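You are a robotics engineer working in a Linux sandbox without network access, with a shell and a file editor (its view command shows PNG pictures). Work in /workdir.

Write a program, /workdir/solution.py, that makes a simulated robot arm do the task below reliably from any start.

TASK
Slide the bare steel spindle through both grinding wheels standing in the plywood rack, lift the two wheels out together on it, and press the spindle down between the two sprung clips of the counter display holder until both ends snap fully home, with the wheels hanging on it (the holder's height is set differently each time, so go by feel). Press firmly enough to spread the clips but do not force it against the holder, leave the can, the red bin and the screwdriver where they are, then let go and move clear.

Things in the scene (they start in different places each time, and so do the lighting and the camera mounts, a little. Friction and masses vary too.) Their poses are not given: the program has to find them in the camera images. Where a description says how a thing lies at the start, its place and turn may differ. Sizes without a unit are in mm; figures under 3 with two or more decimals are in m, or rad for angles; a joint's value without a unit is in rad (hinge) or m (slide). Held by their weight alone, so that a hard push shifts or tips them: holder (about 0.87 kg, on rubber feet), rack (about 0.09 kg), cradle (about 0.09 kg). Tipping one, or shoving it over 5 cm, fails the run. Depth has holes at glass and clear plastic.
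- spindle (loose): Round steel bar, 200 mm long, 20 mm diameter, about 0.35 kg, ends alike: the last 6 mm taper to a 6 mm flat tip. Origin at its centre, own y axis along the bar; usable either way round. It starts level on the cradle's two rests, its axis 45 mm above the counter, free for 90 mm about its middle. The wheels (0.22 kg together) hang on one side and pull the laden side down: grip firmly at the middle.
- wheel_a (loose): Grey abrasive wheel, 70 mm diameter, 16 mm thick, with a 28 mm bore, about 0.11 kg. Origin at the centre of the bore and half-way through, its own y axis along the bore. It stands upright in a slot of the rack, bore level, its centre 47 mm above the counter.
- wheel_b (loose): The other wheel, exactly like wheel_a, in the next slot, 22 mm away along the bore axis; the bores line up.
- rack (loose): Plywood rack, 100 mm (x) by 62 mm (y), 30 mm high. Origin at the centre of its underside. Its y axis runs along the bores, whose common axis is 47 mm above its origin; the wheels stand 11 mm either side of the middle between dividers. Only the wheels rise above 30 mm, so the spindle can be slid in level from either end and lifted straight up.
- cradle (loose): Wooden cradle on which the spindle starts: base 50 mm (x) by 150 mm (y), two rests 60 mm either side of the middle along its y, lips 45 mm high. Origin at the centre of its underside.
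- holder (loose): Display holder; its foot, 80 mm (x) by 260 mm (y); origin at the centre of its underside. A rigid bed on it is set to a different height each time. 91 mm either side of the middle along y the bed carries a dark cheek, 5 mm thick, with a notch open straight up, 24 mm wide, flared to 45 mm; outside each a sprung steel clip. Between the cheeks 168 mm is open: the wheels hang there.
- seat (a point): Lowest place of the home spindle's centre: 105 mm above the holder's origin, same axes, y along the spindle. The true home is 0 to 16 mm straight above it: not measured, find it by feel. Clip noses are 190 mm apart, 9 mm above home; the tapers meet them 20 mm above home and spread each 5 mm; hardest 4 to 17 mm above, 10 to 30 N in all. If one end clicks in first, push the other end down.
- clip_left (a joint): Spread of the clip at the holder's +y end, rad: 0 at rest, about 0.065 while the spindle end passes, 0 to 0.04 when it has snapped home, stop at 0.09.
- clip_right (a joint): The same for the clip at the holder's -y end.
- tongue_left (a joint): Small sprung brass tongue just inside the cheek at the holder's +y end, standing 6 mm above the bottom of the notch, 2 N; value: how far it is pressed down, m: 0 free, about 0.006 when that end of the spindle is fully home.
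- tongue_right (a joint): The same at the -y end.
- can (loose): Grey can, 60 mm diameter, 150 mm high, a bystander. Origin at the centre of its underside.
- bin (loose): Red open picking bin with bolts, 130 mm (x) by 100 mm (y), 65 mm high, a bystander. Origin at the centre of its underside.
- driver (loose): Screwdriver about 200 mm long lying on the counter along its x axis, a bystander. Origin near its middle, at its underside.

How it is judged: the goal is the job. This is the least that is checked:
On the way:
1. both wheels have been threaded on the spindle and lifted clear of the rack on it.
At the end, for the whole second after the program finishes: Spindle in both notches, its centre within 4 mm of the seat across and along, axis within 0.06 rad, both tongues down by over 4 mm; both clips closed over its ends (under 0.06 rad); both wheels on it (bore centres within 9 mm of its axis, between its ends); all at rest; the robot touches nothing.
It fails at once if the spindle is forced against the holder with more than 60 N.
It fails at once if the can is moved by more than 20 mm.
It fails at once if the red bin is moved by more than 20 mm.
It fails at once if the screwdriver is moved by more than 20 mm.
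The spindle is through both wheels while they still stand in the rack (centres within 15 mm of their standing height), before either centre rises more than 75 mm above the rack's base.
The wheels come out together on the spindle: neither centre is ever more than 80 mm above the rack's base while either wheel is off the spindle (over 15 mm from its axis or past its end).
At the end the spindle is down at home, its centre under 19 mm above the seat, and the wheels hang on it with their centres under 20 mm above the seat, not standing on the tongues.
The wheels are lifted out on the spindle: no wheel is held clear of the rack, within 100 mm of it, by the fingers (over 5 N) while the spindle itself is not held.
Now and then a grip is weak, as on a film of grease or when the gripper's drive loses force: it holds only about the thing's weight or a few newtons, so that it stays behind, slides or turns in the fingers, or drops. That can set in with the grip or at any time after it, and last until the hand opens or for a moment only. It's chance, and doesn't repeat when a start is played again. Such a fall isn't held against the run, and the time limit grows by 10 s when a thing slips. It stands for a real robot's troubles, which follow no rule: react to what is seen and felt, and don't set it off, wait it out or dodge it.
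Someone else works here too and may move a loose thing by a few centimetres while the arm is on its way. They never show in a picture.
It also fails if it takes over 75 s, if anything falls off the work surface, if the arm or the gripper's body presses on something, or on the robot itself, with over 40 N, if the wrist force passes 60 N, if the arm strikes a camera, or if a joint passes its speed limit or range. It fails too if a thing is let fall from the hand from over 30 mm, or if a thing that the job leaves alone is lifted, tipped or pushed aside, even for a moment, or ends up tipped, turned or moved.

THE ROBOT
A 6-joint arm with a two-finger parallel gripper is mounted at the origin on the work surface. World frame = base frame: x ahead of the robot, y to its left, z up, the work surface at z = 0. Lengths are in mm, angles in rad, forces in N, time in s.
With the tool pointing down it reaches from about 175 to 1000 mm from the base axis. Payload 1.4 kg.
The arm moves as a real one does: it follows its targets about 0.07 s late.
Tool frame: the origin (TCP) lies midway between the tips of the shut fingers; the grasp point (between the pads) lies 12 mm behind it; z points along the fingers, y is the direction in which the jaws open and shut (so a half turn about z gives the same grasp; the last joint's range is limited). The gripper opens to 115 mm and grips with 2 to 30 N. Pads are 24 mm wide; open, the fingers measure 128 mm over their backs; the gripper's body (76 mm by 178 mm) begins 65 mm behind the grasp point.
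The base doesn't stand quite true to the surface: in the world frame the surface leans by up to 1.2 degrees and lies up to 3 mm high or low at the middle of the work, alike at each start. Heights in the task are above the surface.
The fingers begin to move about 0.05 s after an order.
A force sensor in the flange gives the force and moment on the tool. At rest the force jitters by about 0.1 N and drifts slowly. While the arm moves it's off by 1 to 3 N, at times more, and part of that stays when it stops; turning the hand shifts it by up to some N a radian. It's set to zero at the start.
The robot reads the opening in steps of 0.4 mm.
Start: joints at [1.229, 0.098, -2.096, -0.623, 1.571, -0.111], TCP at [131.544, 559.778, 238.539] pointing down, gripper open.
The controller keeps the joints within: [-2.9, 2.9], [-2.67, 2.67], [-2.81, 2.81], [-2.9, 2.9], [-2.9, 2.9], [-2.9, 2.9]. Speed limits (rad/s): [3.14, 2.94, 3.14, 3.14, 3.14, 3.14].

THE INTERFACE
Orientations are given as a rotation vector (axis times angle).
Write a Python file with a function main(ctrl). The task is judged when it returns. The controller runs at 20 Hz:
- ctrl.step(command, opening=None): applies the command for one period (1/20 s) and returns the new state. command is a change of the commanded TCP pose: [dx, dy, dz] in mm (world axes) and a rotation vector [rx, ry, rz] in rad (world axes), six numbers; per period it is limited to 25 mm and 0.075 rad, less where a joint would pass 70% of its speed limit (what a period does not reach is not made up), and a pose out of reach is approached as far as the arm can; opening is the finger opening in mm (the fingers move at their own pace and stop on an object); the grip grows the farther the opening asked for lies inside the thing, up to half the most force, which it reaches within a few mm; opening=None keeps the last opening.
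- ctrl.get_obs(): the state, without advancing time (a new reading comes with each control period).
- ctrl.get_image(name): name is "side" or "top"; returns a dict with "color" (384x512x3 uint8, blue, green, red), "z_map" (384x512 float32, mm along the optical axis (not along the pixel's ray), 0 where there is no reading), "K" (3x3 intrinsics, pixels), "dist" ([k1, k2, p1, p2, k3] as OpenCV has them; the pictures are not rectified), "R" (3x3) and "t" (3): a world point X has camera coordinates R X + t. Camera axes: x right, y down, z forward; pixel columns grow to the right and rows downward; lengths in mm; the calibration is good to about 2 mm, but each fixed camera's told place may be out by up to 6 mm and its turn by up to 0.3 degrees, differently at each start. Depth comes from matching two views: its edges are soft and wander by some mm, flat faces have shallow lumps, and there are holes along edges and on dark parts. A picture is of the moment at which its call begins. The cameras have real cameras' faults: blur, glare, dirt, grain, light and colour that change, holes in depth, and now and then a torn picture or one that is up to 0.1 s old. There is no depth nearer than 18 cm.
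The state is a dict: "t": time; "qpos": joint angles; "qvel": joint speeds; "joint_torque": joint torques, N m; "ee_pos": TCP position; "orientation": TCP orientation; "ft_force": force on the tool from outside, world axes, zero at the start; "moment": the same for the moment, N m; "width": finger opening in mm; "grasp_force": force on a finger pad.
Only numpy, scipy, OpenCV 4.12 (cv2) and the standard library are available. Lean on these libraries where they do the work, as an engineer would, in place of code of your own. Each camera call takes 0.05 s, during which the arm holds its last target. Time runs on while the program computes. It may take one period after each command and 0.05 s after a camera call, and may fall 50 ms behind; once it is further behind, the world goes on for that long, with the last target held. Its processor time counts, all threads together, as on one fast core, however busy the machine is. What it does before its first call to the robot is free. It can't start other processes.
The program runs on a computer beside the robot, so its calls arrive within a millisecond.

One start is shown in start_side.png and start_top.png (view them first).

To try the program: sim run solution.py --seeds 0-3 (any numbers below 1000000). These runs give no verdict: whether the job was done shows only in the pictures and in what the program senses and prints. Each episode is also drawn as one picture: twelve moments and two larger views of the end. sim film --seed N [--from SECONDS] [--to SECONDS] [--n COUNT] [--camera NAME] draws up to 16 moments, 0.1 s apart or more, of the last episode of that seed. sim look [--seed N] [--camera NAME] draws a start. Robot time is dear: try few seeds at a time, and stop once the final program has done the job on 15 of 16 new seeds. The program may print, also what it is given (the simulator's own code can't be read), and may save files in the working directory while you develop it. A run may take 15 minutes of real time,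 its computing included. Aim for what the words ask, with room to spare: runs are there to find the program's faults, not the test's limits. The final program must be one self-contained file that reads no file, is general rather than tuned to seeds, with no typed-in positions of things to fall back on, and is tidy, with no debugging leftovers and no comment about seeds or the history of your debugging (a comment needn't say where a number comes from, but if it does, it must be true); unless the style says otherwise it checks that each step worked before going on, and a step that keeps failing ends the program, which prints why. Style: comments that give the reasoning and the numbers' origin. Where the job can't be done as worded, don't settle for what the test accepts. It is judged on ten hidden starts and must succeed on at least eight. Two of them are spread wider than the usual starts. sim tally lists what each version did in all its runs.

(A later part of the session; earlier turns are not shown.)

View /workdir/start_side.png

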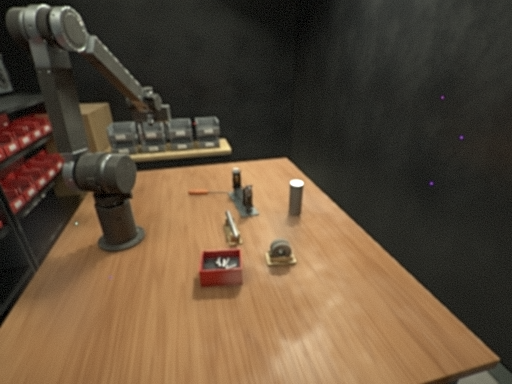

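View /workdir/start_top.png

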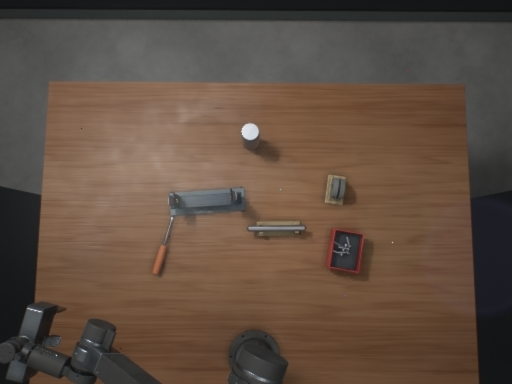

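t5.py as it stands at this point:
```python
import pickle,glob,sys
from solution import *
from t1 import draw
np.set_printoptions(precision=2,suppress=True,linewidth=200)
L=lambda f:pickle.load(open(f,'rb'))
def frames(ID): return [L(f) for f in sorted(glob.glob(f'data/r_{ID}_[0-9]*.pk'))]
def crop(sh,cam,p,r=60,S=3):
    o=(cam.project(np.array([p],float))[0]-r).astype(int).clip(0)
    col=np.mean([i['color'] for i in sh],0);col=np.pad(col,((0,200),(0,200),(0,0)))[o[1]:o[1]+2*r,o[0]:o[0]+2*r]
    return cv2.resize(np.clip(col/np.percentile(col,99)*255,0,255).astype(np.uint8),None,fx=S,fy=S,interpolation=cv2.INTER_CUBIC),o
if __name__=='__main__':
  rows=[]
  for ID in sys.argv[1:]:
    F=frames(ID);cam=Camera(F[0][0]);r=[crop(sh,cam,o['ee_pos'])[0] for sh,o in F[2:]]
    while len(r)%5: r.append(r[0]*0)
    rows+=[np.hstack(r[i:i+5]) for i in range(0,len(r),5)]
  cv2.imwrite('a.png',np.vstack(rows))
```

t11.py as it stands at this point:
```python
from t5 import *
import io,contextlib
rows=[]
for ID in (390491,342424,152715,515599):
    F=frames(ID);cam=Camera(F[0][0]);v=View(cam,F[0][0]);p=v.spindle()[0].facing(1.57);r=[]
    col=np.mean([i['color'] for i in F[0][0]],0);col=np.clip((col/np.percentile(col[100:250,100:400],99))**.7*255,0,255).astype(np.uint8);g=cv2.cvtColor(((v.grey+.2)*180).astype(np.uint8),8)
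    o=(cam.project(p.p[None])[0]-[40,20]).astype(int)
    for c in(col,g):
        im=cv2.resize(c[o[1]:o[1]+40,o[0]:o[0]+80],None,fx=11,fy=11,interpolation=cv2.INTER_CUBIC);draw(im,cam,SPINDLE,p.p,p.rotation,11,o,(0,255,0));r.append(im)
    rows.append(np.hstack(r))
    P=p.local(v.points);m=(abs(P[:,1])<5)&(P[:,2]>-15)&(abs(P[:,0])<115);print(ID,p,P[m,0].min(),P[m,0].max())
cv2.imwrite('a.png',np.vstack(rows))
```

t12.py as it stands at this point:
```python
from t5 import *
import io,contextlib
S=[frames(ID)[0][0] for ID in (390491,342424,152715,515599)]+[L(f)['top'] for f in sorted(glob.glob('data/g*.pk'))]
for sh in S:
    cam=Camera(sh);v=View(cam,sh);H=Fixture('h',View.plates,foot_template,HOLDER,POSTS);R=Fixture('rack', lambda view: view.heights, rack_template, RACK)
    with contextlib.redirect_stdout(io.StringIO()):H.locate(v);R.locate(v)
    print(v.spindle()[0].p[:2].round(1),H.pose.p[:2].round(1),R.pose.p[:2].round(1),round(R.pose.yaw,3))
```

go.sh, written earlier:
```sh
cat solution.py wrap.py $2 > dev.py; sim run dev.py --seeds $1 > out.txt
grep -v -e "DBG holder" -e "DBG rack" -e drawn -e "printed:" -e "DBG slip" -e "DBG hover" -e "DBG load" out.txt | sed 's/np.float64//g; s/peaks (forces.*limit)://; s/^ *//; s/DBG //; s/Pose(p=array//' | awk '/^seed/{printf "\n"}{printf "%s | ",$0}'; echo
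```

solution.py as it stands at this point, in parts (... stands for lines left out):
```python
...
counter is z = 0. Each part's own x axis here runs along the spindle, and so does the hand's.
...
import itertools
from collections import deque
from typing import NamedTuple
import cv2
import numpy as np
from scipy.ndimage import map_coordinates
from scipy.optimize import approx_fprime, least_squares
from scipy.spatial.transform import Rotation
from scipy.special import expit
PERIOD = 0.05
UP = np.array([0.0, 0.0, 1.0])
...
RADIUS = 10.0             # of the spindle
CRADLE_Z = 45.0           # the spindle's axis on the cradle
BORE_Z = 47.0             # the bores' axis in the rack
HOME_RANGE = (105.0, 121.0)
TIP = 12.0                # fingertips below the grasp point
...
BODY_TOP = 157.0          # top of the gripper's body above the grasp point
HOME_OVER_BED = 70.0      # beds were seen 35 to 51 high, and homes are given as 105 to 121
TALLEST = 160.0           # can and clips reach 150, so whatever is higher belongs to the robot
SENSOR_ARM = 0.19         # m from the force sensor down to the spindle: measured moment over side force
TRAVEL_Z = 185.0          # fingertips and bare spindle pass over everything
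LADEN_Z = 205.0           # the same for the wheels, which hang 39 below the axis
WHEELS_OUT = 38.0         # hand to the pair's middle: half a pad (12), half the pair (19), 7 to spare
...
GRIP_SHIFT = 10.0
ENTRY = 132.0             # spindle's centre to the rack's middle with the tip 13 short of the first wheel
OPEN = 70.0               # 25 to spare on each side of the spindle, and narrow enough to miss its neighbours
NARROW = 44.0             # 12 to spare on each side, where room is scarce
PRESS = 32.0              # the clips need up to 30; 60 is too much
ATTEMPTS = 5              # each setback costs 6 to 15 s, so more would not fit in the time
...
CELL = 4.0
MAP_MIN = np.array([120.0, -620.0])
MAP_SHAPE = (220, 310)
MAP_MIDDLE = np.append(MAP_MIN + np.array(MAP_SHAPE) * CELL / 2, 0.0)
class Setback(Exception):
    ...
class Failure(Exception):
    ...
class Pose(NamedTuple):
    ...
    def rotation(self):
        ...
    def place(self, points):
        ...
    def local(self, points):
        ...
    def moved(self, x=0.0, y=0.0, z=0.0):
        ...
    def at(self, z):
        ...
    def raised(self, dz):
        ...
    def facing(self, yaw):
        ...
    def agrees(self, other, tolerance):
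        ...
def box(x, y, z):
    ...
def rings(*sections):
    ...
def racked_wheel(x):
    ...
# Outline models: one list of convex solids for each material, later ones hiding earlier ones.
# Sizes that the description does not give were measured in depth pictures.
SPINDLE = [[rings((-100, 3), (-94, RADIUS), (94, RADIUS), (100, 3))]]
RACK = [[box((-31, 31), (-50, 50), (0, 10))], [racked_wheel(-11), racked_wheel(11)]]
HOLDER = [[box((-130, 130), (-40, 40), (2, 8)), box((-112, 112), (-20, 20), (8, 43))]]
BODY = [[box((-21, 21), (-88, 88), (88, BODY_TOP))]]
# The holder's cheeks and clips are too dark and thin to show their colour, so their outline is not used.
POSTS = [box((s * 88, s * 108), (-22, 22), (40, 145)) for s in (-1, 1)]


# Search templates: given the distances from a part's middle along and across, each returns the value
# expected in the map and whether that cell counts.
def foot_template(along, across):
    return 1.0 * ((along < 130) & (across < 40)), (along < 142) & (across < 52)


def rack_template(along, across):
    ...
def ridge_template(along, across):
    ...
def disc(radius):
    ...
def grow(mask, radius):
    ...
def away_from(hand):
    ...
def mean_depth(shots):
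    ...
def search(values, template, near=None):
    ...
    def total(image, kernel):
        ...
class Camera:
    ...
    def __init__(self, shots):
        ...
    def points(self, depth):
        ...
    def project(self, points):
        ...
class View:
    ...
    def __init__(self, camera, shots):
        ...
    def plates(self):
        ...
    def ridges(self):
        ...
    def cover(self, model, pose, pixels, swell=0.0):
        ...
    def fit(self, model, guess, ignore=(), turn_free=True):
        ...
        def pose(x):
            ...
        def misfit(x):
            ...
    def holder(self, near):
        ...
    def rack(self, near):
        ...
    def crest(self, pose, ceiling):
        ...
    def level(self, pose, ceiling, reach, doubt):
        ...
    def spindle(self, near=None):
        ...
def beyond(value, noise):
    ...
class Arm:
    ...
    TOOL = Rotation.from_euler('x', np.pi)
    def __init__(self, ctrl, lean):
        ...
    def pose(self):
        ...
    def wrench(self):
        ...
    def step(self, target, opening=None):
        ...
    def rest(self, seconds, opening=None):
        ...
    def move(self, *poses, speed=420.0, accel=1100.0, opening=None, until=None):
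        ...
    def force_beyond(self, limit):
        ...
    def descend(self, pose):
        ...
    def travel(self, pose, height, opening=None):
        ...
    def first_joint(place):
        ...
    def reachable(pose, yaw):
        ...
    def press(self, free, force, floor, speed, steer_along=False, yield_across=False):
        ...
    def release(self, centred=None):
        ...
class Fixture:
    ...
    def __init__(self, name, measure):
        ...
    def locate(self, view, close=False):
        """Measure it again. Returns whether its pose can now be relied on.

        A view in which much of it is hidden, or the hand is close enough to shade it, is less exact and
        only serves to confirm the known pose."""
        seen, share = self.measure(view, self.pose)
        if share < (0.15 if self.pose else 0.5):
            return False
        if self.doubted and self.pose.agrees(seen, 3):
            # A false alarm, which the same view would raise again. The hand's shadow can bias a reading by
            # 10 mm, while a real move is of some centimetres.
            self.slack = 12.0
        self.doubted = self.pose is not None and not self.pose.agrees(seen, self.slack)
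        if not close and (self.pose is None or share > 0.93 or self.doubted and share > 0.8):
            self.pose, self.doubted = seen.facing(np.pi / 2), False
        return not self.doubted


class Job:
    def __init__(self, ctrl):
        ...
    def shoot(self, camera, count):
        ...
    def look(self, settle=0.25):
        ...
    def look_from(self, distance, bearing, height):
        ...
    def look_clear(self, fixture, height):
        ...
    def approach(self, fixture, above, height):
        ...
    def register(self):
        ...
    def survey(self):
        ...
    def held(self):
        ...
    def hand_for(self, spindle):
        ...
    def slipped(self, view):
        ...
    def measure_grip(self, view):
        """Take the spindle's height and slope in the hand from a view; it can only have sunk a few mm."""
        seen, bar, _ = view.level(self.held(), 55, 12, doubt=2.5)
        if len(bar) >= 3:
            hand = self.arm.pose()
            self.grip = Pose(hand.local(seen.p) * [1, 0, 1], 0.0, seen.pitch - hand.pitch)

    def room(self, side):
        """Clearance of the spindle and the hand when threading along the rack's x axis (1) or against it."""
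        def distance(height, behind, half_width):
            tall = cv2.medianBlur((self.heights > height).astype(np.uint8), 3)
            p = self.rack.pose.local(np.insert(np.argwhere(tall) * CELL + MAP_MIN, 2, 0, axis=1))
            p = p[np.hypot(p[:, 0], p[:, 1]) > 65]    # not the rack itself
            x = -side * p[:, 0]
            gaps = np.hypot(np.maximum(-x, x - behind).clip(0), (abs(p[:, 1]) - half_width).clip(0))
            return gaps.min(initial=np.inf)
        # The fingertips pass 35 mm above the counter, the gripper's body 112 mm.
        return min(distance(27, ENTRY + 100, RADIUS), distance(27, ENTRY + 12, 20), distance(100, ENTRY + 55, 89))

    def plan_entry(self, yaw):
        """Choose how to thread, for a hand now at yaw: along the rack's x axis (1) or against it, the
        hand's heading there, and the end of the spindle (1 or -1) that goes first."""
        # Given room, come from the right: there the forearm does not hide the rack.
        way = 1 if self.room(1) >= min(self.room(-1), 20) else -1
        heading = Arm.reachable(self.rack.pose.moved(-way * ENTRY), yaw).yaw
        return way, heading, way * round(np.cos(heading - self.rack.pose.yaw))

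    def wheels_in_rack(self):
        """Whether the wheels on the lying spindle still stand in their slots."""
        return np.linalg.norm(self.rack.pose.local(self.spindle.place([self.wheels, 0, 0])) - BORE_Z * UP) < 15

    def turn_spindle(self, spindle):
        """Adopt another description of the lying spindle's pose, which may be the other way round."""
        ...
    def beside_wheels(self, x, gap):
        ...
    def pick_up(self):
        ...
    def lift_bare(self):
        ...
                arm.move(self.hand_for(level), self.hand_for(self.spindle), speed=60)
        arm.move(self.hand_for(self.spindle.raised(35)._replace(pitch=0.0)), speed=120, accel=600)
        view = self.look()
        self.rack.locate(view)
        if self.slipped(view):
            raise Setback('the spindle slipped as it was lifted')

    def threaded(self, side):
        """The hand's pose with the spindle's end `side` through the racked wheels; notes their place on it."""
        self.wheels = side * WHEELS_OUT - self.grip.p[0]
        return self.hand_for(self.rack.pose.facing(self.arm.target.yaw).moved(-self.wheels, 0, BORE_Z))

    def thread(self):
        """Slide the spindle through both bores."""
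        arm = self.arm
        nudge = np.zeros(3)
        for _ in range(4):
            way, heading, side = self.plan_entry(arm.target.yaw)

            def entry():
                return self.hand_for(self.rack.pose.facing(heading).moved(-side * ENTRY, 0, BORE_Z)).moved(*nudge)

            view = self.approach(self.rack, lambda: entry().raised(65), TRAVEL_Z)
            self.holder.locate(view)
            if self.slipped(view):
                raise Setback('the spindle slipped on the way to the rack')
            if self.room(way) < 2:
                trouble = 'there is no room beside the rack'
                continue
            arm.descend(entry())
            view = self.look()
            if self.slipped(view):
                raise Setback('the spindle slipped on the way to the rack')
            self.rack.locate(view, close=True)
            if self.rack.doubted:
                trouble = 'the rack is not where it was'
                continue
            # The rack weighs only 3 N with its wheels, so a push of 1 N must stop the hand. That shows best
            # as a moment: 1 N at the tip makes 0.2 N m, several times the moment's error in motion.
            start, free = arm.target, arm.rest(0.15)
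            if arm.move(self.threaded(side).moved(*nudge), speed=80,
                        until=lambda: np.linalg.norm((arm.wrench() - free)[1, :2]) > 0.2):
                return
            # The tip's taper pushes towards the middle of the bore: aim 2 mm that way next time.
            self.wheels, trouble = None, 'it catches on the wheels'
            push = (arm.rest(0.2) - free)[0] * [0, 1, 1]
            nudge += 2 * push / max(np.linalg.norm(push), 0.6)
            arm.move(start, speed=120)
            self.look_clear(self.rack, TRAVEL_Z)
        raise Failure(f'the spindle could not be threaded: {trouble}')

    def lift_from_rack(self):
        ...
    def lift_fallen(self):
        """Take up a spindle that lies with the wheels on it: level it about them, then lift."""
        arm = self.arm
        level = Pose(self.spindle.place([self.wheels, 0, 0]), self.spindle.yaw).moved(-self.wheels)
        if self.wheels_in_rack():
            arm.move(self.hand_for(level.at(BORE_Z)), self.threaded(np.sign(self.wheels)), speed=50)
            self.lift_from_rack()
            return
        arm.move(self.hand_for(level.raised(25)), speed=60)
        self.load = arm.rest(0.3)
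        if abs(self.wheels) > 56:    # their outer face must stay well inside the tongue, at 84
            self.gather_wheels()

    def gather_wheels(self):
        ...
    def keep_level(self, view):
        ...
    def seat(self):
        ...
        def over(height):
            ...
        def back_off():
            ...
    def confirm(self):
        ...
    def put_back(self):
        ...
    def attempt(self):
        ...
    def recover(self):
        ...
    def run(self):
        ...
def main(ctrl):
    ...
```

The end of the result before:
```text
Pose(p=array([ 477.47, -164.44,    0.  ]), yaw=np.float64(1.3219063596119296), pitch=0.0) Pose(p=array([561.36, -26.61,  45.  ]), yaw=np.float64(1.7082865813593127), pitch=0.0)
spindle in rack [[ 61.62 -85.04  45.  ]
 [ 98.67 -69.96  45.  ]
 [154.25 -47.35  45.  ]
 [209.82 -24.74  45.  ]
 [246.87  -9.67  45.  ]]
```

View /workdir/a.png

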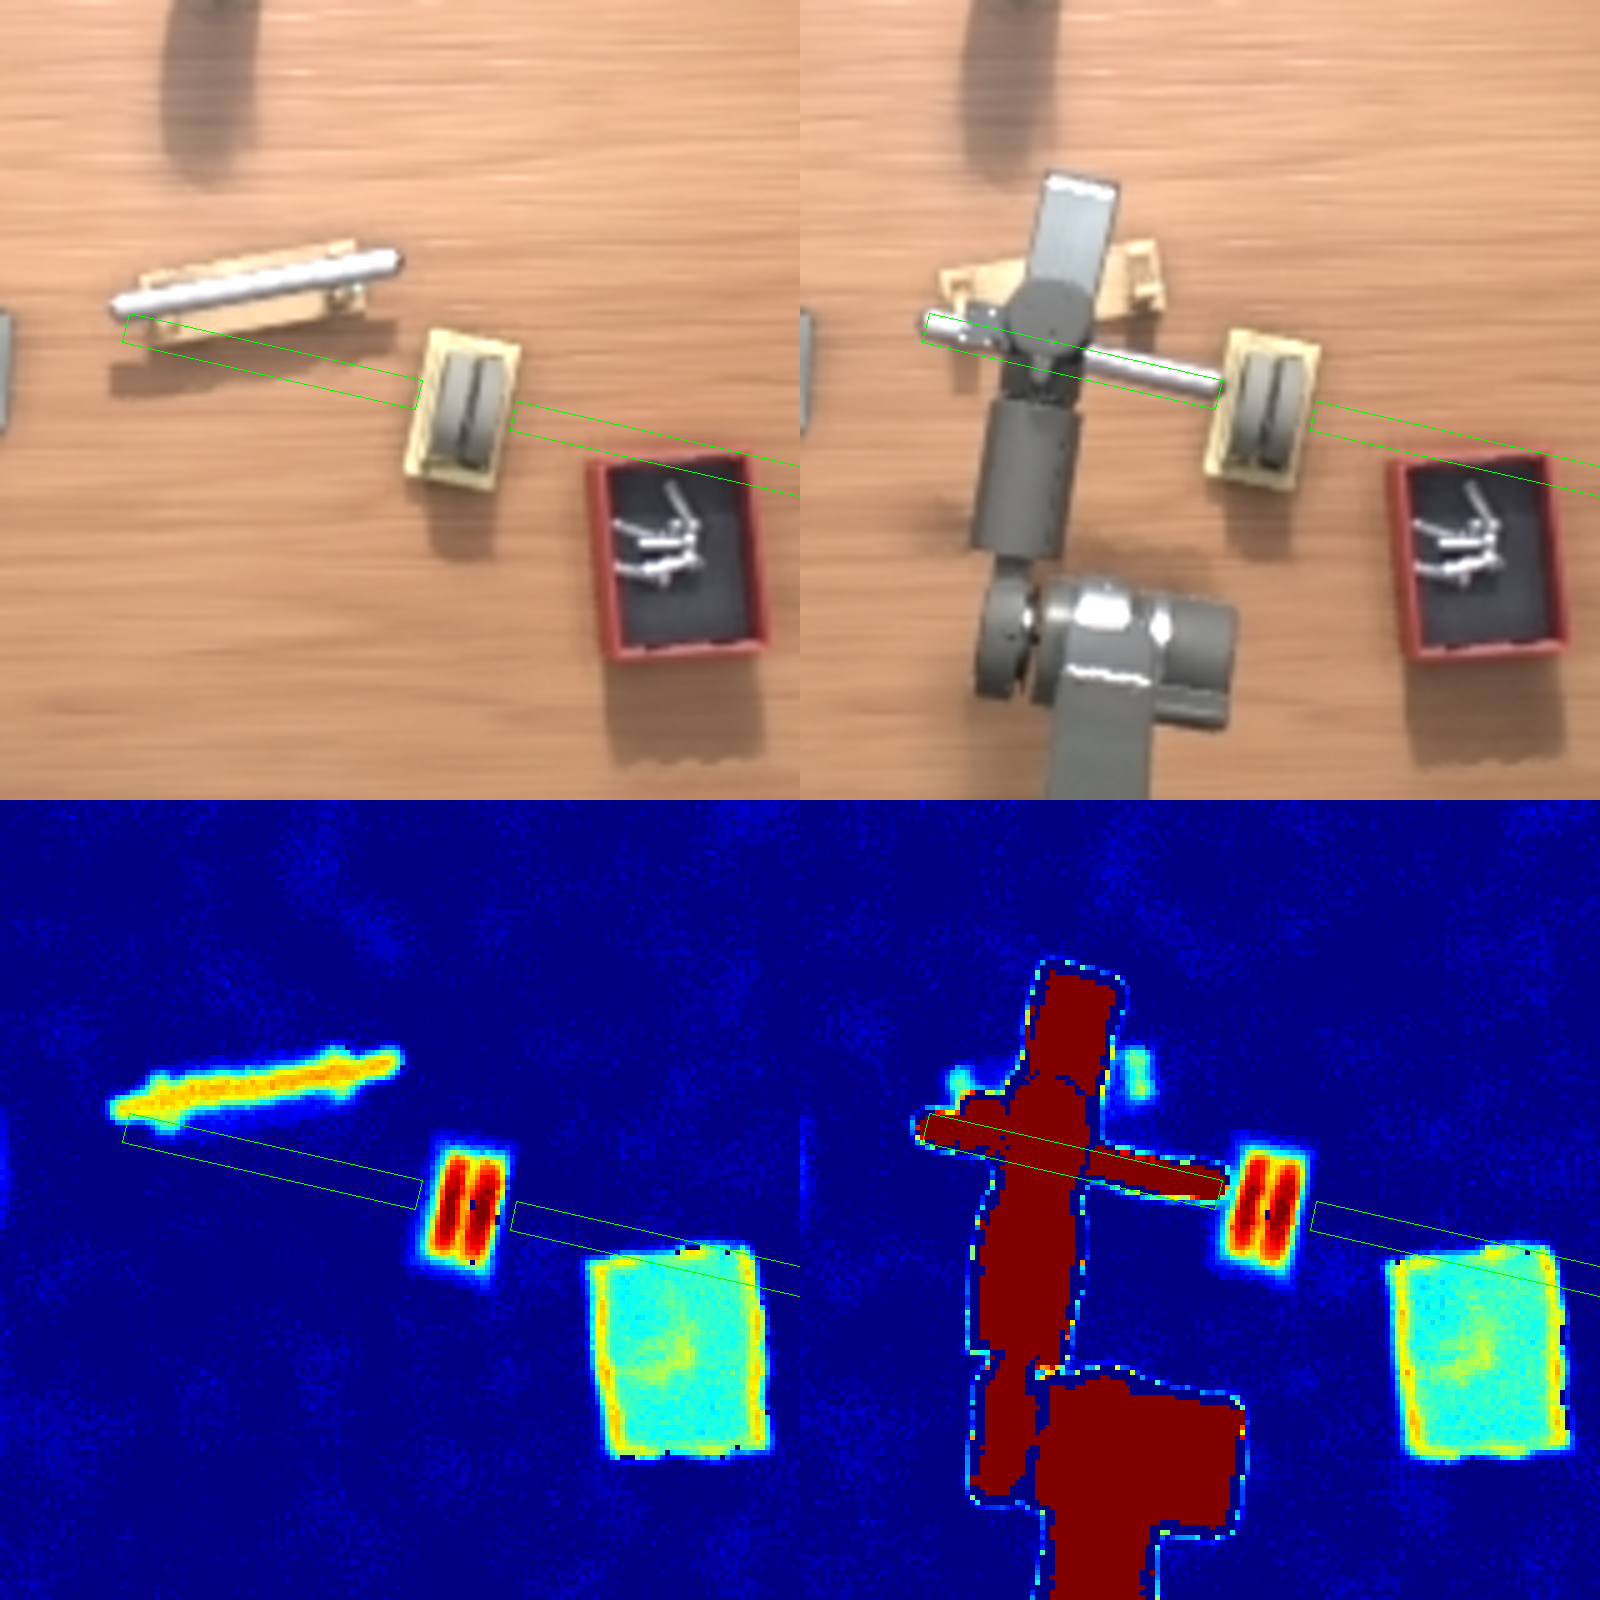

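```bash
cd /workdir; cp solution.py v30.py; cat > e.py <<'E'
exec(open('edit.py').read())
s0=open('solution.py').read()
a=s0.index("    def room(self, side):"); b=s0.index("    def wheels_in_rack(self):")
rep(s0[a:b],'''    def lane(self, way=1, skew=0.0, slope=0.0):
        """A line to thread along: origin between the wheels, x the way the spindle slides.

        It runs with the rack's x axis (way 1) or against it (-1), turned by skew and downhill by slope."""
        return Pose(self.rack.pose.at(BORE_Z).p, self.rack.pose.yaw + np.pi * (way < 0) + skew, -slope)

    def room(self, lane):
        """Clearance of the spindle and the hand when threading along a lane."""
        def distance(height, behind, half_width):
            tall = cv2.medianBlur((self.heights > height).astype(np.uint8), 3)
            cells = np.insert(np.argwhere(tall) * CELL + MAP_MIN, 2, 0, axis=1)
            x, y, _ = -Pose(lane.p, lane.yaw).local(cells).T
            # Thin things read too low in depth, so only the cradle, whose height is known, may be passed over.
            # Apart from its rests, 60 from the middle, what the map shows there is the spindle as it lay.
            along, across, _ = abs(self.cradle.local(cells)).T
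            over_rests = BORE_Z - TIP - lane.pitch * x > CRADLE_Z + 3
            harmless = (along < 112) & (across < 32) & ((abs(along - 60) > 14) | over_rests)
            gaps = np.hypot(np.maximum(-x, x - behind).clip(0), (abs(y) - half_width).clip(0))
            return gaps[~harmless & (np.hypot(x, y) > 65)].min(initial=np.inf)    # within 65 is the rack itself
        # The fingertips pass 35 mm above the counter, the gripper's body 112 mm.
        return min(distance(27, ENTRY + 100, RADIUS), distance(27, ENTRY + 12, 20), distance(100, ENTRY + 55, 89))

    def plan_entry(self, yaw):
        """Choose how to thread, for a hand now at yaw: the arguments of lane(), the hand's heading there,
        and the end of the spindle (1 or -1) that goes first."""
        # Straight if possible. Over the pair's 38 mm, 0.1 rad uses up half of the bores' 8 mm of play.
        for angle in (0.0, 0.05, 0.1):
            # Given room, come from the right (way 1): there the forearm does not hide the rack.
            routes = [(way, *bend) for way in (1, -1) for bend in ((0.0, angle), (angle, 0.0), (-angle, 0.0))]
            route = max(routes, key=lambda route: min(self.room(self.lane(*route)), 20))
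            lane = self.lane(*route)
            if self.room(lane) >= CELL:
                break
        heading = Arm.reachable(lane.moved(-ENTRY), yaw).yaw
        return route, heading, round(np.cos(heading - lane.yaw))

''')
rep("def threaded(self, side):","def threaded(self, side, lane):")
rep("self.hand_for(self.rack.pose.facing(self.arm.target.yaw).moved(-self.wheels, 0, BORE_Z))","self.hand_for(lane.facing(self.arm.target.yaw).moved(-self.wheels))")
rep("way, heading, side = self.plan_entry","route, heading, side = self.plan_entry")
rep("self.hand_for(self.rack.pose.facing(heading).moved(-side * ENTRY, 0, BORE_Z)).moved(*nudge)","self.hand_for(self.lane(*route).moved(-ENTRY).facing(heading)).moved(*nudge)")
rep("if self.room(way) < 2:","if self.room(self.lane(*route)) < 2:")
rep("self.threaded(side).moved","self.threaded(side, self.lane(*route)).moved")
rep("self.threaded(np.sign(self.wheels))","self.threaded(np.sign(self.wheels), self.lane())")
rep("""10 mm, while a real move is of some centimetres.""","""10 mm, while a real move is of some centimetres.""")
save()
E
python3 e.py; cat > t11.py <<'E'
from t5 import *
import time
for ID in (66120,111853):
    F=frames(ID);cam=Camera(F[0][0]);v0=View(cam,F[0][0])
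    j=Job.__new__(Job);j.rack=Fixture('r',View.rack);j.rack.locate(v0);j.cradle=v0.spindle()[0];j.heights=v0.heights
    for a in (0,.05,.1): print(a,[round(j.room(j.lane(w,*b)),1) for w in (1,-1) for b in ((0,a),(a,0),(-a,0))])
    t=time.time();print(j.plan_entry(1.5),time.time()-t)
E
python3 t11.py
cat > inj_lane.py <<'E'
_pe=Job.plan_entry;_th=Job.threaded
def _t(self,side,lane):
    print('lane',round(lane.facing(self.rack.pose.yaw).yaw-self.rack.pose.yaw,2),lane.pitch,'room',round(self.room(lane),1));return _th(self,side,lane)
Job.threaded=_t
E
sh go.sh 205 inj_lane.py; sim tally | tail -1
```

```text
0 [np.float64(0.0), np.float64(0.0), np.float64(0.0), np.float64(0.0), np.float64(0.0), np.float64(0.0)]
0.05 [np.float64(0.0), np.float64(0.0), np.float64(0.0), np.float64(0.0), np.float64(7.8), np.float64(0.0)]
0.1 [np.float64(0.0), np.float64(0.0), np.float64(0.0), np.float64(31.4), np.float64(18.2), np.float64(0.0)]
((-1, 0.05, 0.0), np.float64(1.3719063596119296), -1) 0.013105154037475586
0 [np.float64(155.6), np.float64(155.6), np.float64(155.6), np.float64(327.1), np.float64(327.1), np.float64(327.1)]
0.05 [np.float64(155.6), np.float64(154.6), np.float64(157.1), np.float64(327.1), np.float64(331.4), np.float64(322.9)]
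0.1 [np.float64(155.6), np.float64(154.7), np.float64(159.3), np.float64(327.1), np.float64(335.8), np.float64(318.7)]
((1, 0.0, 0.0), np.float64(1.4682069020209985), 1) 0.006425380706787109

seed 205: ran (49.17 s, 2.47 s of it while the program computed) | {'wrist_N': 32.69, 'joint_speed': 0.43}; upsets: ['holder was moved 21 mm at 30.3 s'] | ID 194980 | Setback: the spindle slipped as it was lifted | lane -0.0 -0.0 room 4.6 | Felt the spindle -0.6 mm from the expected home, level to 0.5 mm. | Done: the spindle is home with both wheels on it. | 1 run | 
The program as it stands hasn't run.
```

```bash
cd /workdir; cat > e.py <<'E'
exec(open('edit.py').read())
s0=open('solution.py').read()
a=s0.index("        def distance(height, behind, half_width):"); b=s0.index("    def plan_entry(self, yaw):")
rep(s0[a:b],'''        line = Pose(lane.p, lane.yaw)

        def taller(height):
            """What the map shows above a height, other than the rack, the cradle and the spindle as it lay."""
            tall = cv2.medianBlur((self.heights > height).astype(np.uint8), 3)
            cells = np.insert(np.argwhere(tall) * CELL + MAP_MIN, 2, 0, axis=1)
            cells = line.local(cells[(abs(self.cradle.local(cells)[:, :2]) > [112, 32]).any(1)])
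            return cells[np.hypot(cells[:, 0], cells[:, 1]) > 65]

        def distance(points, behind, half_width):
            x, y, _ = -points.T
            return np.hypot(np.maximum(-x, x - behind).clip(0), (abs(y) - half_width).clip(0)).min(initial=np.inf)

        # The fingertips pass 35 mm above the counter, the gripper's body 112 mm. Thin things read too low
        # in depth, so a sloping lane is trusted to pass over only the cradle, whose height is known.
        rests = line.local(self.cradle.place(RESTS))
        low = np.vstack([taller(27), rests[BORE_Z - TIP + lane.pitch * rests[:, 0] < CRADLE_Z + 3]])
        return min(distance(low, ENTRY + 100, RADIUS), distance(low, ENTRY + 12, 20),
                   distance(taller(100), ENTRY + 55, 89))

''')
rep('''(40, 145)) for s in (-1, 1)]
''','''(40, 145)) for s in (-1, 1)]
RESTS = box((-70, -50, 50, 70), (-20, 0, 20), (0,))    # the cradle's two rests, seen from above
''')
save()
E
python3 e.py; python3 t11.py | sed 's/np.float64//g'
cat inj_lane.py > inj_l2.py; cat >> inj_l2.py <<'E'
_r=Job.room
Job.room=lambda s,l: _r(s,l) if l.pitch<-0.09 else 0.0
E
cat inj_lane.py > inj_l3.py; cat >> inj_l3.py <<'E'
_r=Job.room
Job.room=lambda s,l: _r(s,l) if abs(l.facing(s.rack.pose.yaw).yaw-s.rack.pose.yaw)>0.09 else 0.0
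E
sh go.sh 205 inj_l2.py; sh go.sh 208 inj_l3.py; sim tally | tail -4
```

```text
0 [(0.0), (0.0), (0.0), (0.0), (0.0), (0.0)]
0.05 [(0.0), (0.0), (0.0), (0.0), (3.0), (0.0)]
0.1 [(0.0), (0.0), (0.0), (27.7), (13.6), (0.0)]
((-1, 0.0, 0.1), (1.3219063596119298), -1) 0.014233112335205078
0 [(155.6), (155.6), (155.6), (327.1), (327.1), (327.1)]
0.05 [(155.6), (154.6), (157.1), (327.1), (331.4), (322.9)]
0.1 [(155.6), (154.7), (159.3), (327.1), (335.8), (318.7)]
((1, 0.0, 0.0), (1.4682069020209985), 1) 0.004983425140380859

seed 205: ran (37.28 s, 1.68 s of it while the program computed) | {'wrist_N': 32.23, 'joint_speed': 0.43}; upsets: ['holder was moved 21 mm at 18.1 s'] | ID 734770 | lane 0.0 -0.1 room 27.7 | Felt the spindle -0.8 mm from the expected home, level to 0.5 mm. | Done: the spindle is home with both wheels on it. | 1 run | 

seed 208: ran (34.28 s, 1.82 s of it while the program computed) | {'wrist_N': 30.62, 'joint_speed': 0.56} | ID 39117 | lane 0.1 -0.0 room 150.7 | Felt the spindle -1.4 mm from the expected home, level to 0.3 mm. | Done: the spindle is home with both wheels on it. | 1 run | 
version 32, dev.py: 1 runs, on seeds 205; peak wrist force 33 N, highest fall 1 mm, largest shift of a thing to be left alone 5 mm
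version 33, dev.py: 1 runs, on seeds 205; peak wrist force 32 N, highest fall 1 mm, largest shift of a thing to be left alone 2 mm
version 34, dev.py: 1 runs, on seeds 208; peak wrist force 31 N, highest fall 1 mm, largest shift of a thing to be left alone 0 mm
The program as it stands hasn't run.
```

```bash
cd /workdir; cat > t12.py <<'E'
from t5 import *
rows=[]
for ID in (194980,734770):
    F=frames(ID);cam=Camera(F[0][0])
    a,b=[View(cam,F[k][0]).brightness for k in (0,-1)]
    a=a-cv2.GaussianBlur(a,(0,0),8);b=b-cv2.GaussianBlur(b,(0,0),8)
    rows.append(cv2.resize((np.dstack([a,a,b])*250+128).clip(0,255).astype(np.uint8)[80:310,110:390],None,fx=3.4,fy=3.4,interpolation=cv2.INTER_CUBIC))
cv2.imwrite('a.png',np.hstack(rows))
E
python3 t12.py; : > final3.txt
for s in 300-303 304-307; do sim run solution.py --seeds $s | tee -a final3.txt | grep -v -e drawn -e printed: | sed 's/peaks (forces.*limit)://'; sim tally | tail -1; done
```

View /workdir/a.png

```text
seed 300: ran (38.41 s, 1.76 s of it while the program computed)
   {'wrist_N': 30.48, 'joint_speed': 0.38}; upsets: ['holder was moved 15 mm at 18.4 s']
    Felt the spindle -1.5 mm from the expected home, level to 0.1 mm.
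    Done: the spindle is home with both wheels on it.
seed 301: ran (38.5 s, 1.95 s of it while the program computed)
   {'wrist_N': 31.4, 'joint_speed': 0.42}; upsets: ['holder was moved 23 mm at 19.3 s']
    Felt the spindle +1.9 mm from the expected home, level to 0.3 mm.
    Done: the spindle is home with both wheels on it.
seed 302: ran (46.37 s, 2.37 s of it while the program computed)
   {'wrist_N': 30.82, 'joint_speed': 0.42}; upsets: ['holder was moved 35 mm at 26.0 s']
    Setback: the spindle left the fingers
    Felt the spindle -0.3 mm from the expected home, level to 0.1 mm.
    Done: the spindle is home with both wheels on it.
seed 303: ran (33.78 s, 1.78 s of it while the program computed)
   {'wrist_N': 38.39, 'joint_speed': 0.46}
    Felt the spindle -0.2 mm from the expected home, level to 0.4 mm.
    Done: the spindle is home with both wheels on it.
4 run
version 35, solution.py as it stands: 4 runs, on seeds 300-303; peak wrist force 38 N, highest fall 1 mm, largest shift of a thing to be left alone 4 mm
seed 304: ran (34.39 s, 1.79 s of it while the program computed)
   {'wrist_N': 30.9, 'joint_speed': 0.46}
    Felt the spindle +0.3 mm from the expected home, level to 0.2 mm.
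    Done: the spindle is home with both wheels on it.
seed 305: ran (34.38 s, 1.68 s of it while the program computed)
   {'wrist_N': 30.67, 'joint_speed': 0.41}; upsets: ['holder was moved 32 mm at 4.9 s']
    Felt the spindle -1.1 mm from the expected home, level to 0.0 mm.
    Done: the spindle is home with both wheels on it.
seed 306: ran (35.22 s, 1.67 s of it while the program computed)
   {'wrist_N': 31.14, 'joint_speed': 0.36}; upsets: ['holder was moved 31 mm at 4.6 s']
    Felt the spindle -0.3 mm from the expected home, level to 0.2 mm.
    Done: the spindle is home with both wheels on it.
seed 307: ran (34.68 s, 1.73 s of it while the program computed)
   {'wrist_N': 32.23, 'joint_speed': 0.38}
    Felt the spindle +0.1 mm from the expected home, level to 0.1 mm.
    Done: the spindle is home with both wheels on it.
4 run
version 35, solution.py as it stands: 8 runs, on seeds 300-307; peak wrist force 38 N, highest fall 1 mm, largest shift of a thing to be left alone 4 mm
```

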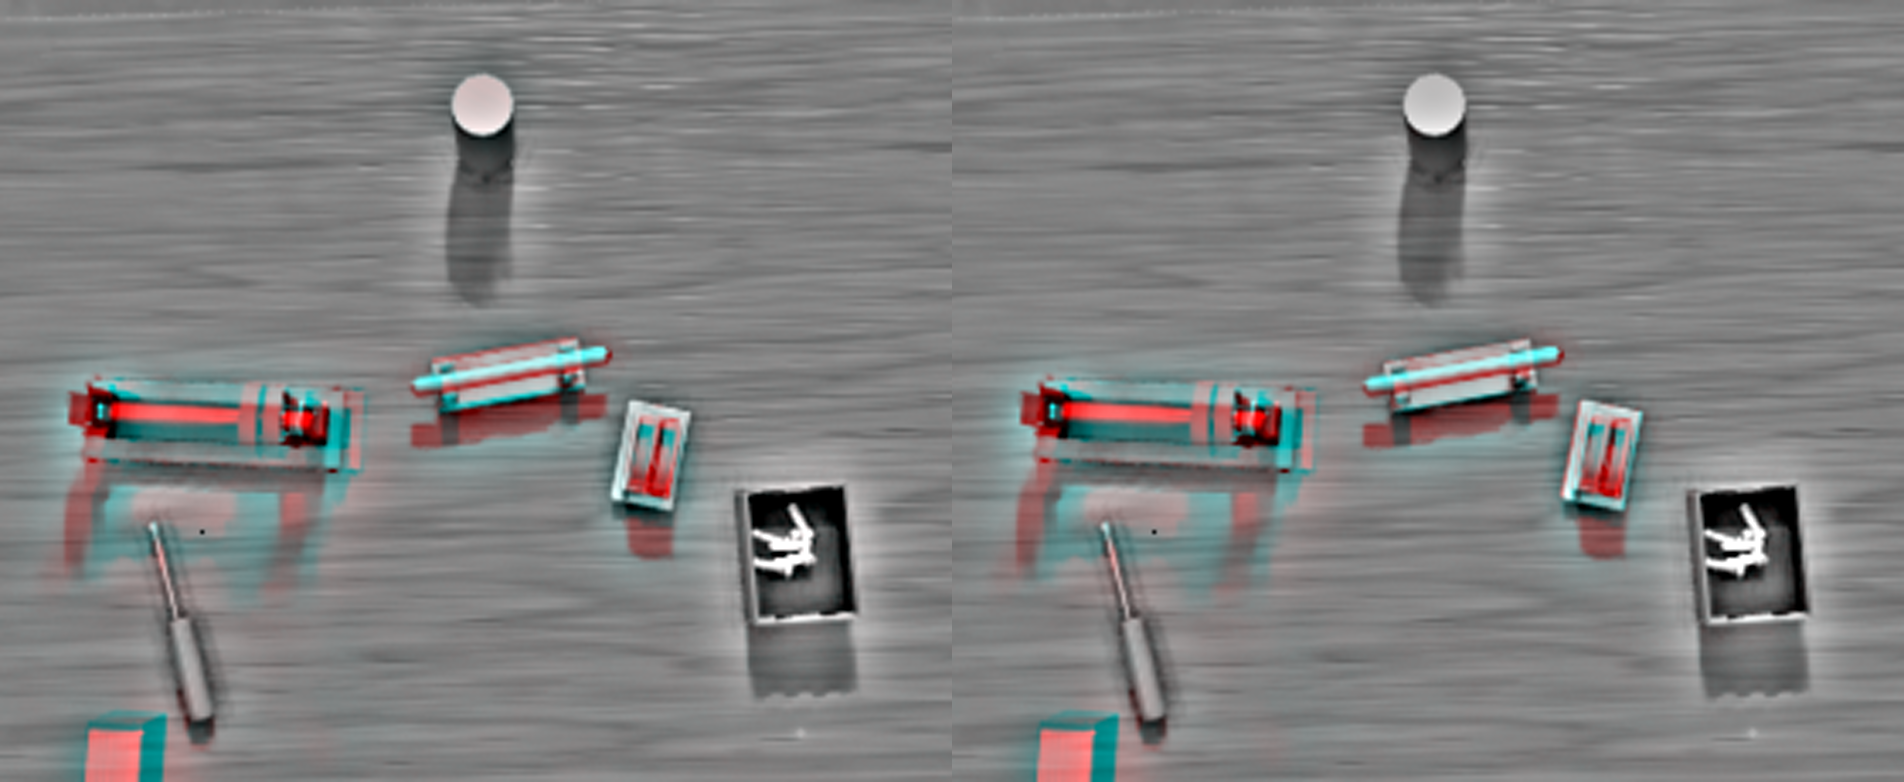

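```bash
cd /workdir; for s in 308-311 312-315; do sim run solution.py --seeds $s | tee -a final3.txt | grep -v -e drawn -e printed: | sed 's/peaks (forces.*limit)://'; sim tally | tail -1; done; cp pics/film_*_302.png b.png;  cp pics/film_*_301.png c.png; python3 -m pyflakes solution.py 2>&1 | head; awk 'length>120' solution.py; grep -n -i -e seed -e dbg solution.py
```

View /workdir/b.png

```text
seed 308: ran (38.17 s, 1.92 s of it while the program computed)
   {'wrist_N': 31.19, 'joint_speed': 0.47}; upsets: ['holder was moved 21 mm at 18.5 s']
    Felt the spindle -2.0 mm from the expected home, level to 0.1 mm.
    Done: the spindle is home with both wheels on it.
seed 309: ran (35.28 s, 1.78 s of it while the program computed)
   {'wrist_N': 30.22, 'joint_speed': 0.47}
    Felt the spindle -2.8 mm from the expected home, level to 0.2 mm.
    Done: the spindle is home with both wheels on it.
seed 310: ran (34.93 s, 1.82 s of it while the program computed)
   {'wrist_N': 31.4, 'joint_speed': 0.37}
    Felt the spindle +0.9 mm from the expected home, level to 0.0 mm.
    Done: the spindle is home with both wheels on it.
seed 311: ran (42.82 s, 2.42 s of it while the program computed)
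   {'wrist_N': 31.65, 'joint_speed': 0.37}
    Setback: the spindle left the fingers
    Felt the spindle -0.2 mm from the expected home, level to 0.0 mm.
    Done: the spindle is home with both wheels on it.
4 run
version 35, solution.py as it stands: 12 runs, on seeds 300-311; peak wrist force 38 N, highest fall 1 mm, largest shift of a thing to be left alone 4 mm
seed 312: ran (38.78 s, 1.83 s of it while the program computed)
   {'wrist_N': 31.48, 'joint_speed': 0.47}; upsets: ['holder was moved 31 mm at 19.0 s']
    Felt the spindle -1.0 mm from the expected home, level to 0.3 mm.
    Done: the spindle is home with both wheels on it.
seed 313: ran (35.55 s, 1.85 s of it while the program computed)
   {'wrist_N': 31.25, 'joint_speed': 0.38}; upsets: ['holder was moved 16 mm at 7.5 s']
    Felt the spindle -1.5 mm from the expected home, level to 0.1 mm.
    Done: the spindle is home with both wheels on it.
seed 314: ran (43.83 s, 2.43 s of it while the program computed)
   {'wrist_N': 31.25, 'joint_speed': 0.38}; upsets: ['holder was moved 18 mm at 7.1 s']
    Setback: the spindle left the fingers
    Felt the spindle -0.4 mm from the expected home, level to 0.0 mm.
    Done: the spindle is home with both wheels on it.
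seed 315: ran (35.21 s, 1.76 s of it while the program computed)
   {'wrist_N': 31.47, 'joint_speed': 0.41}
    Felt the spindle -1.4 mm from the expected home, level to 0.1 mm.
    Done: the spindle is home with both wheels on it.
4 run
version 35, solution.py as it stands: 16 runs, on seeds 300-315; peak wrist force 38 N, highest fall 1 mm, largest shift of a thing to be left alone 4 mm
```

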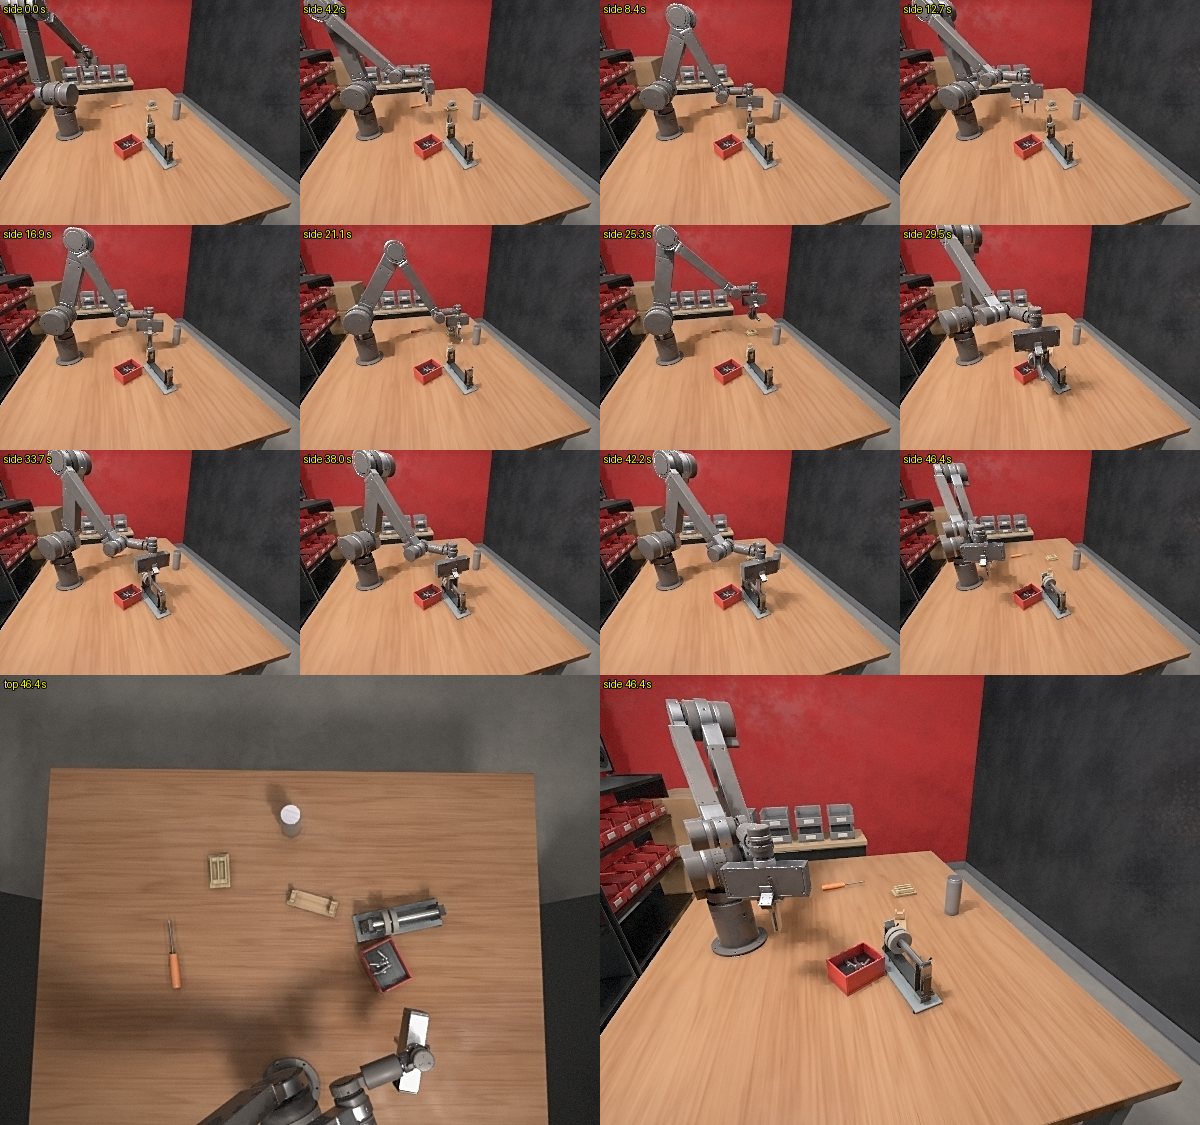

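```bash
cd /workdir; python3 - <<'E'
import cv2,glob,numpy as np
t=[]
for s in range(300,316):
    im=cv2.imread(sorted(glob.glob(f'pics/film_*_{s}.png'))[-1])[800:1040,770:1070]
    im=cv2.resize(im,None,fx=1.6,fy=1.6,interpolation=cv2.INTER_CUBIC);cv2.putText(im,str(s),(5,20),0,.7,(0,255,255),2);t.append(im)
cv2.imwrite('a.png',np.vstack([np.hstack(t[i:i+4]) for i in range(0,16,4)]))
E
grep -c "holder was moved" final3.txt
```

View /workdir/a.png

```text
9
```

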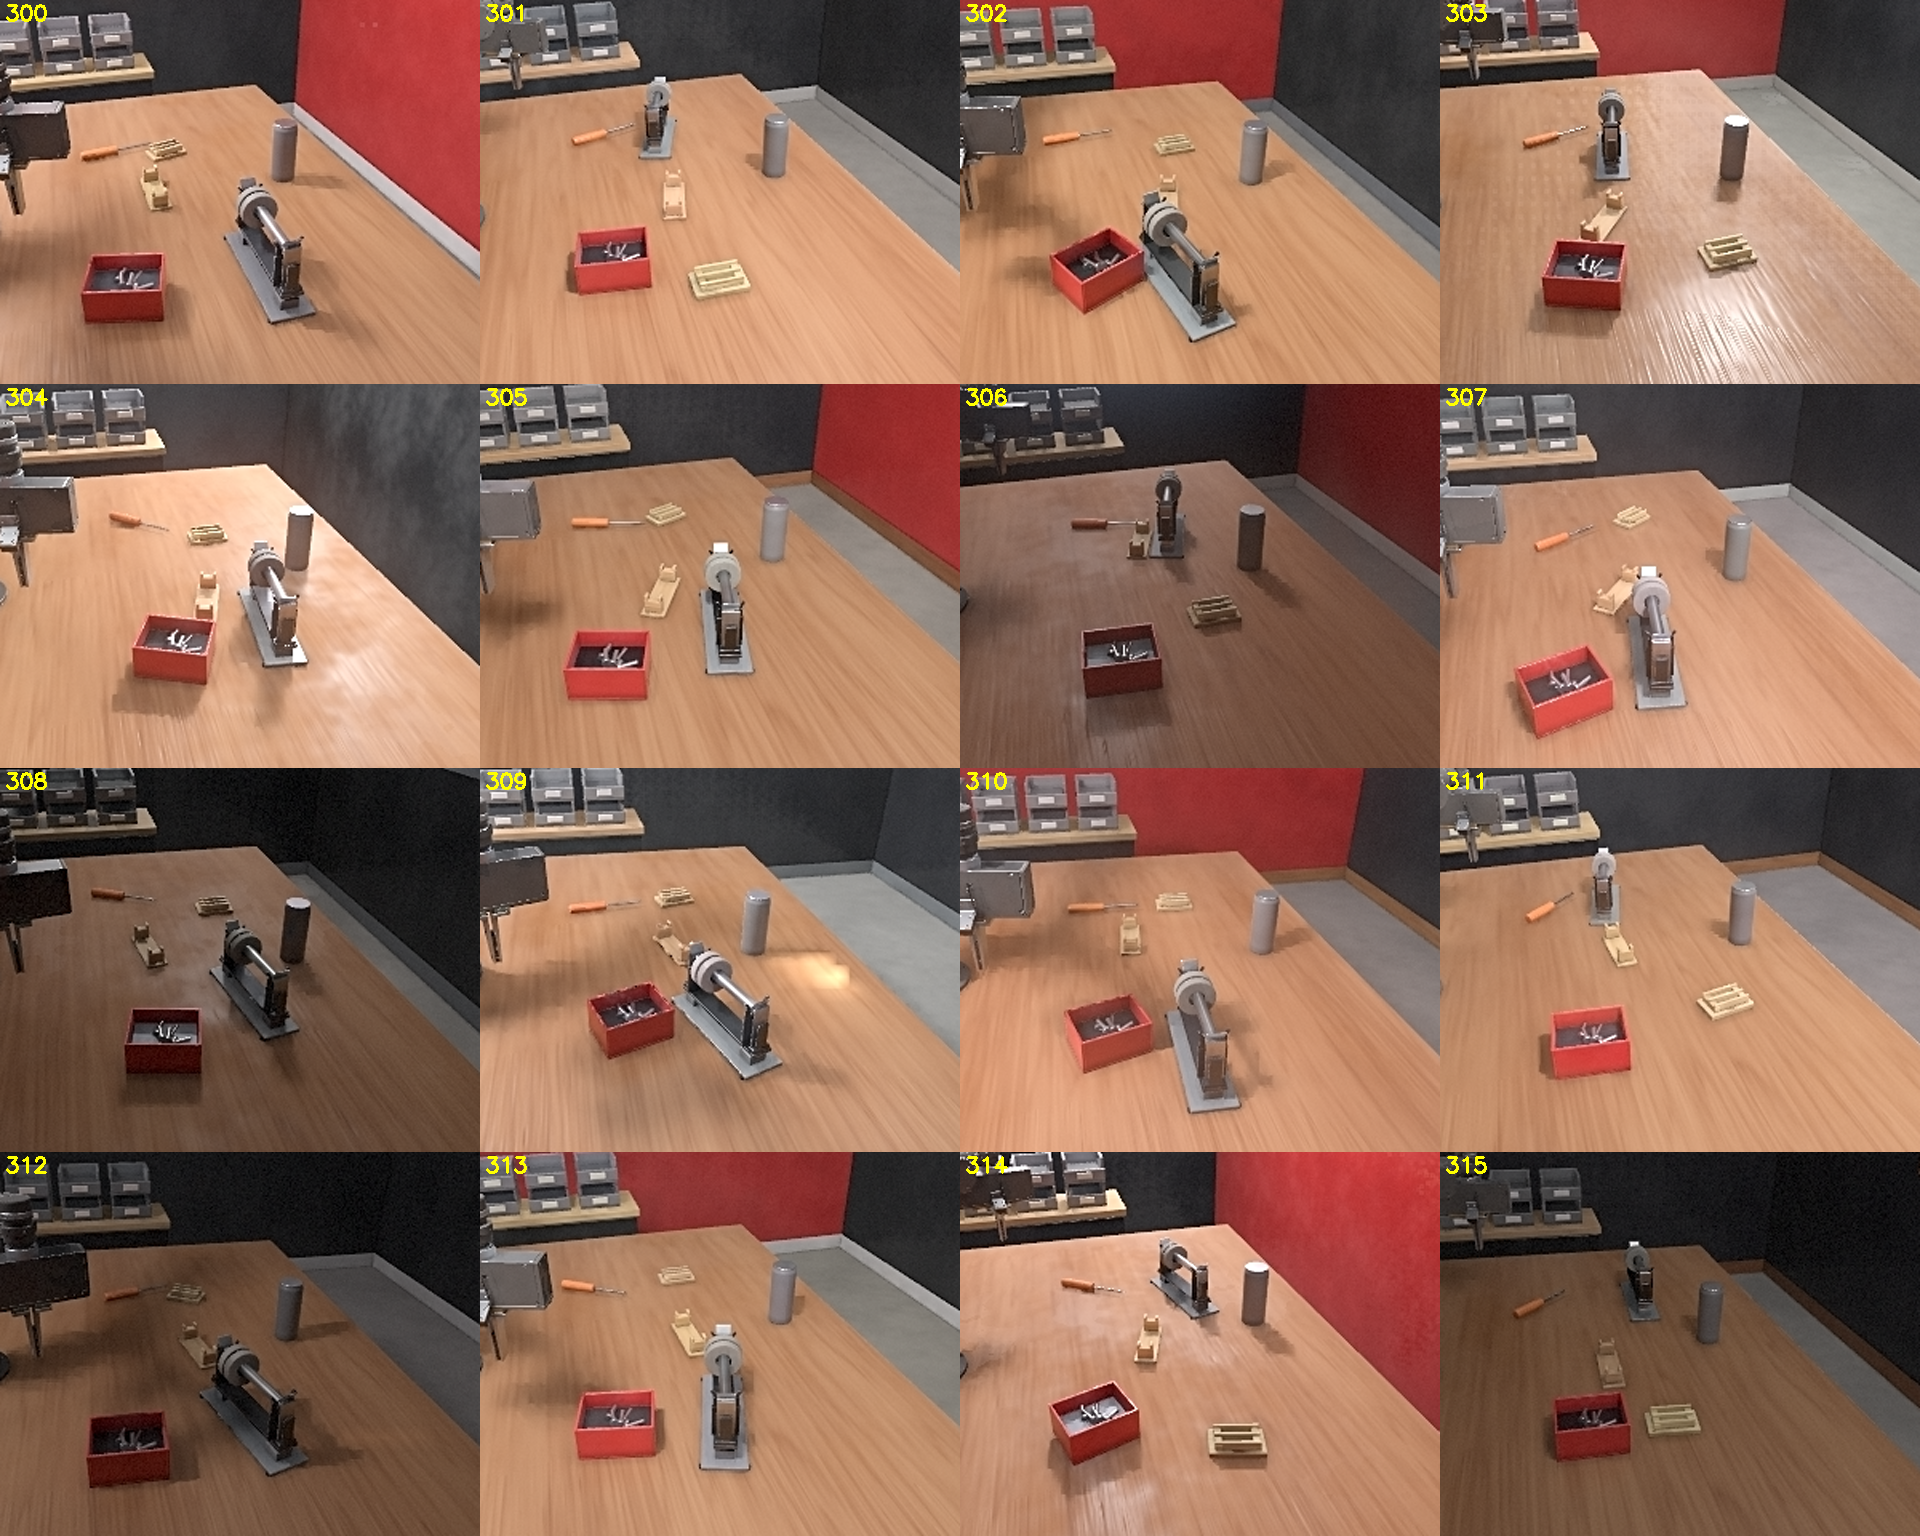

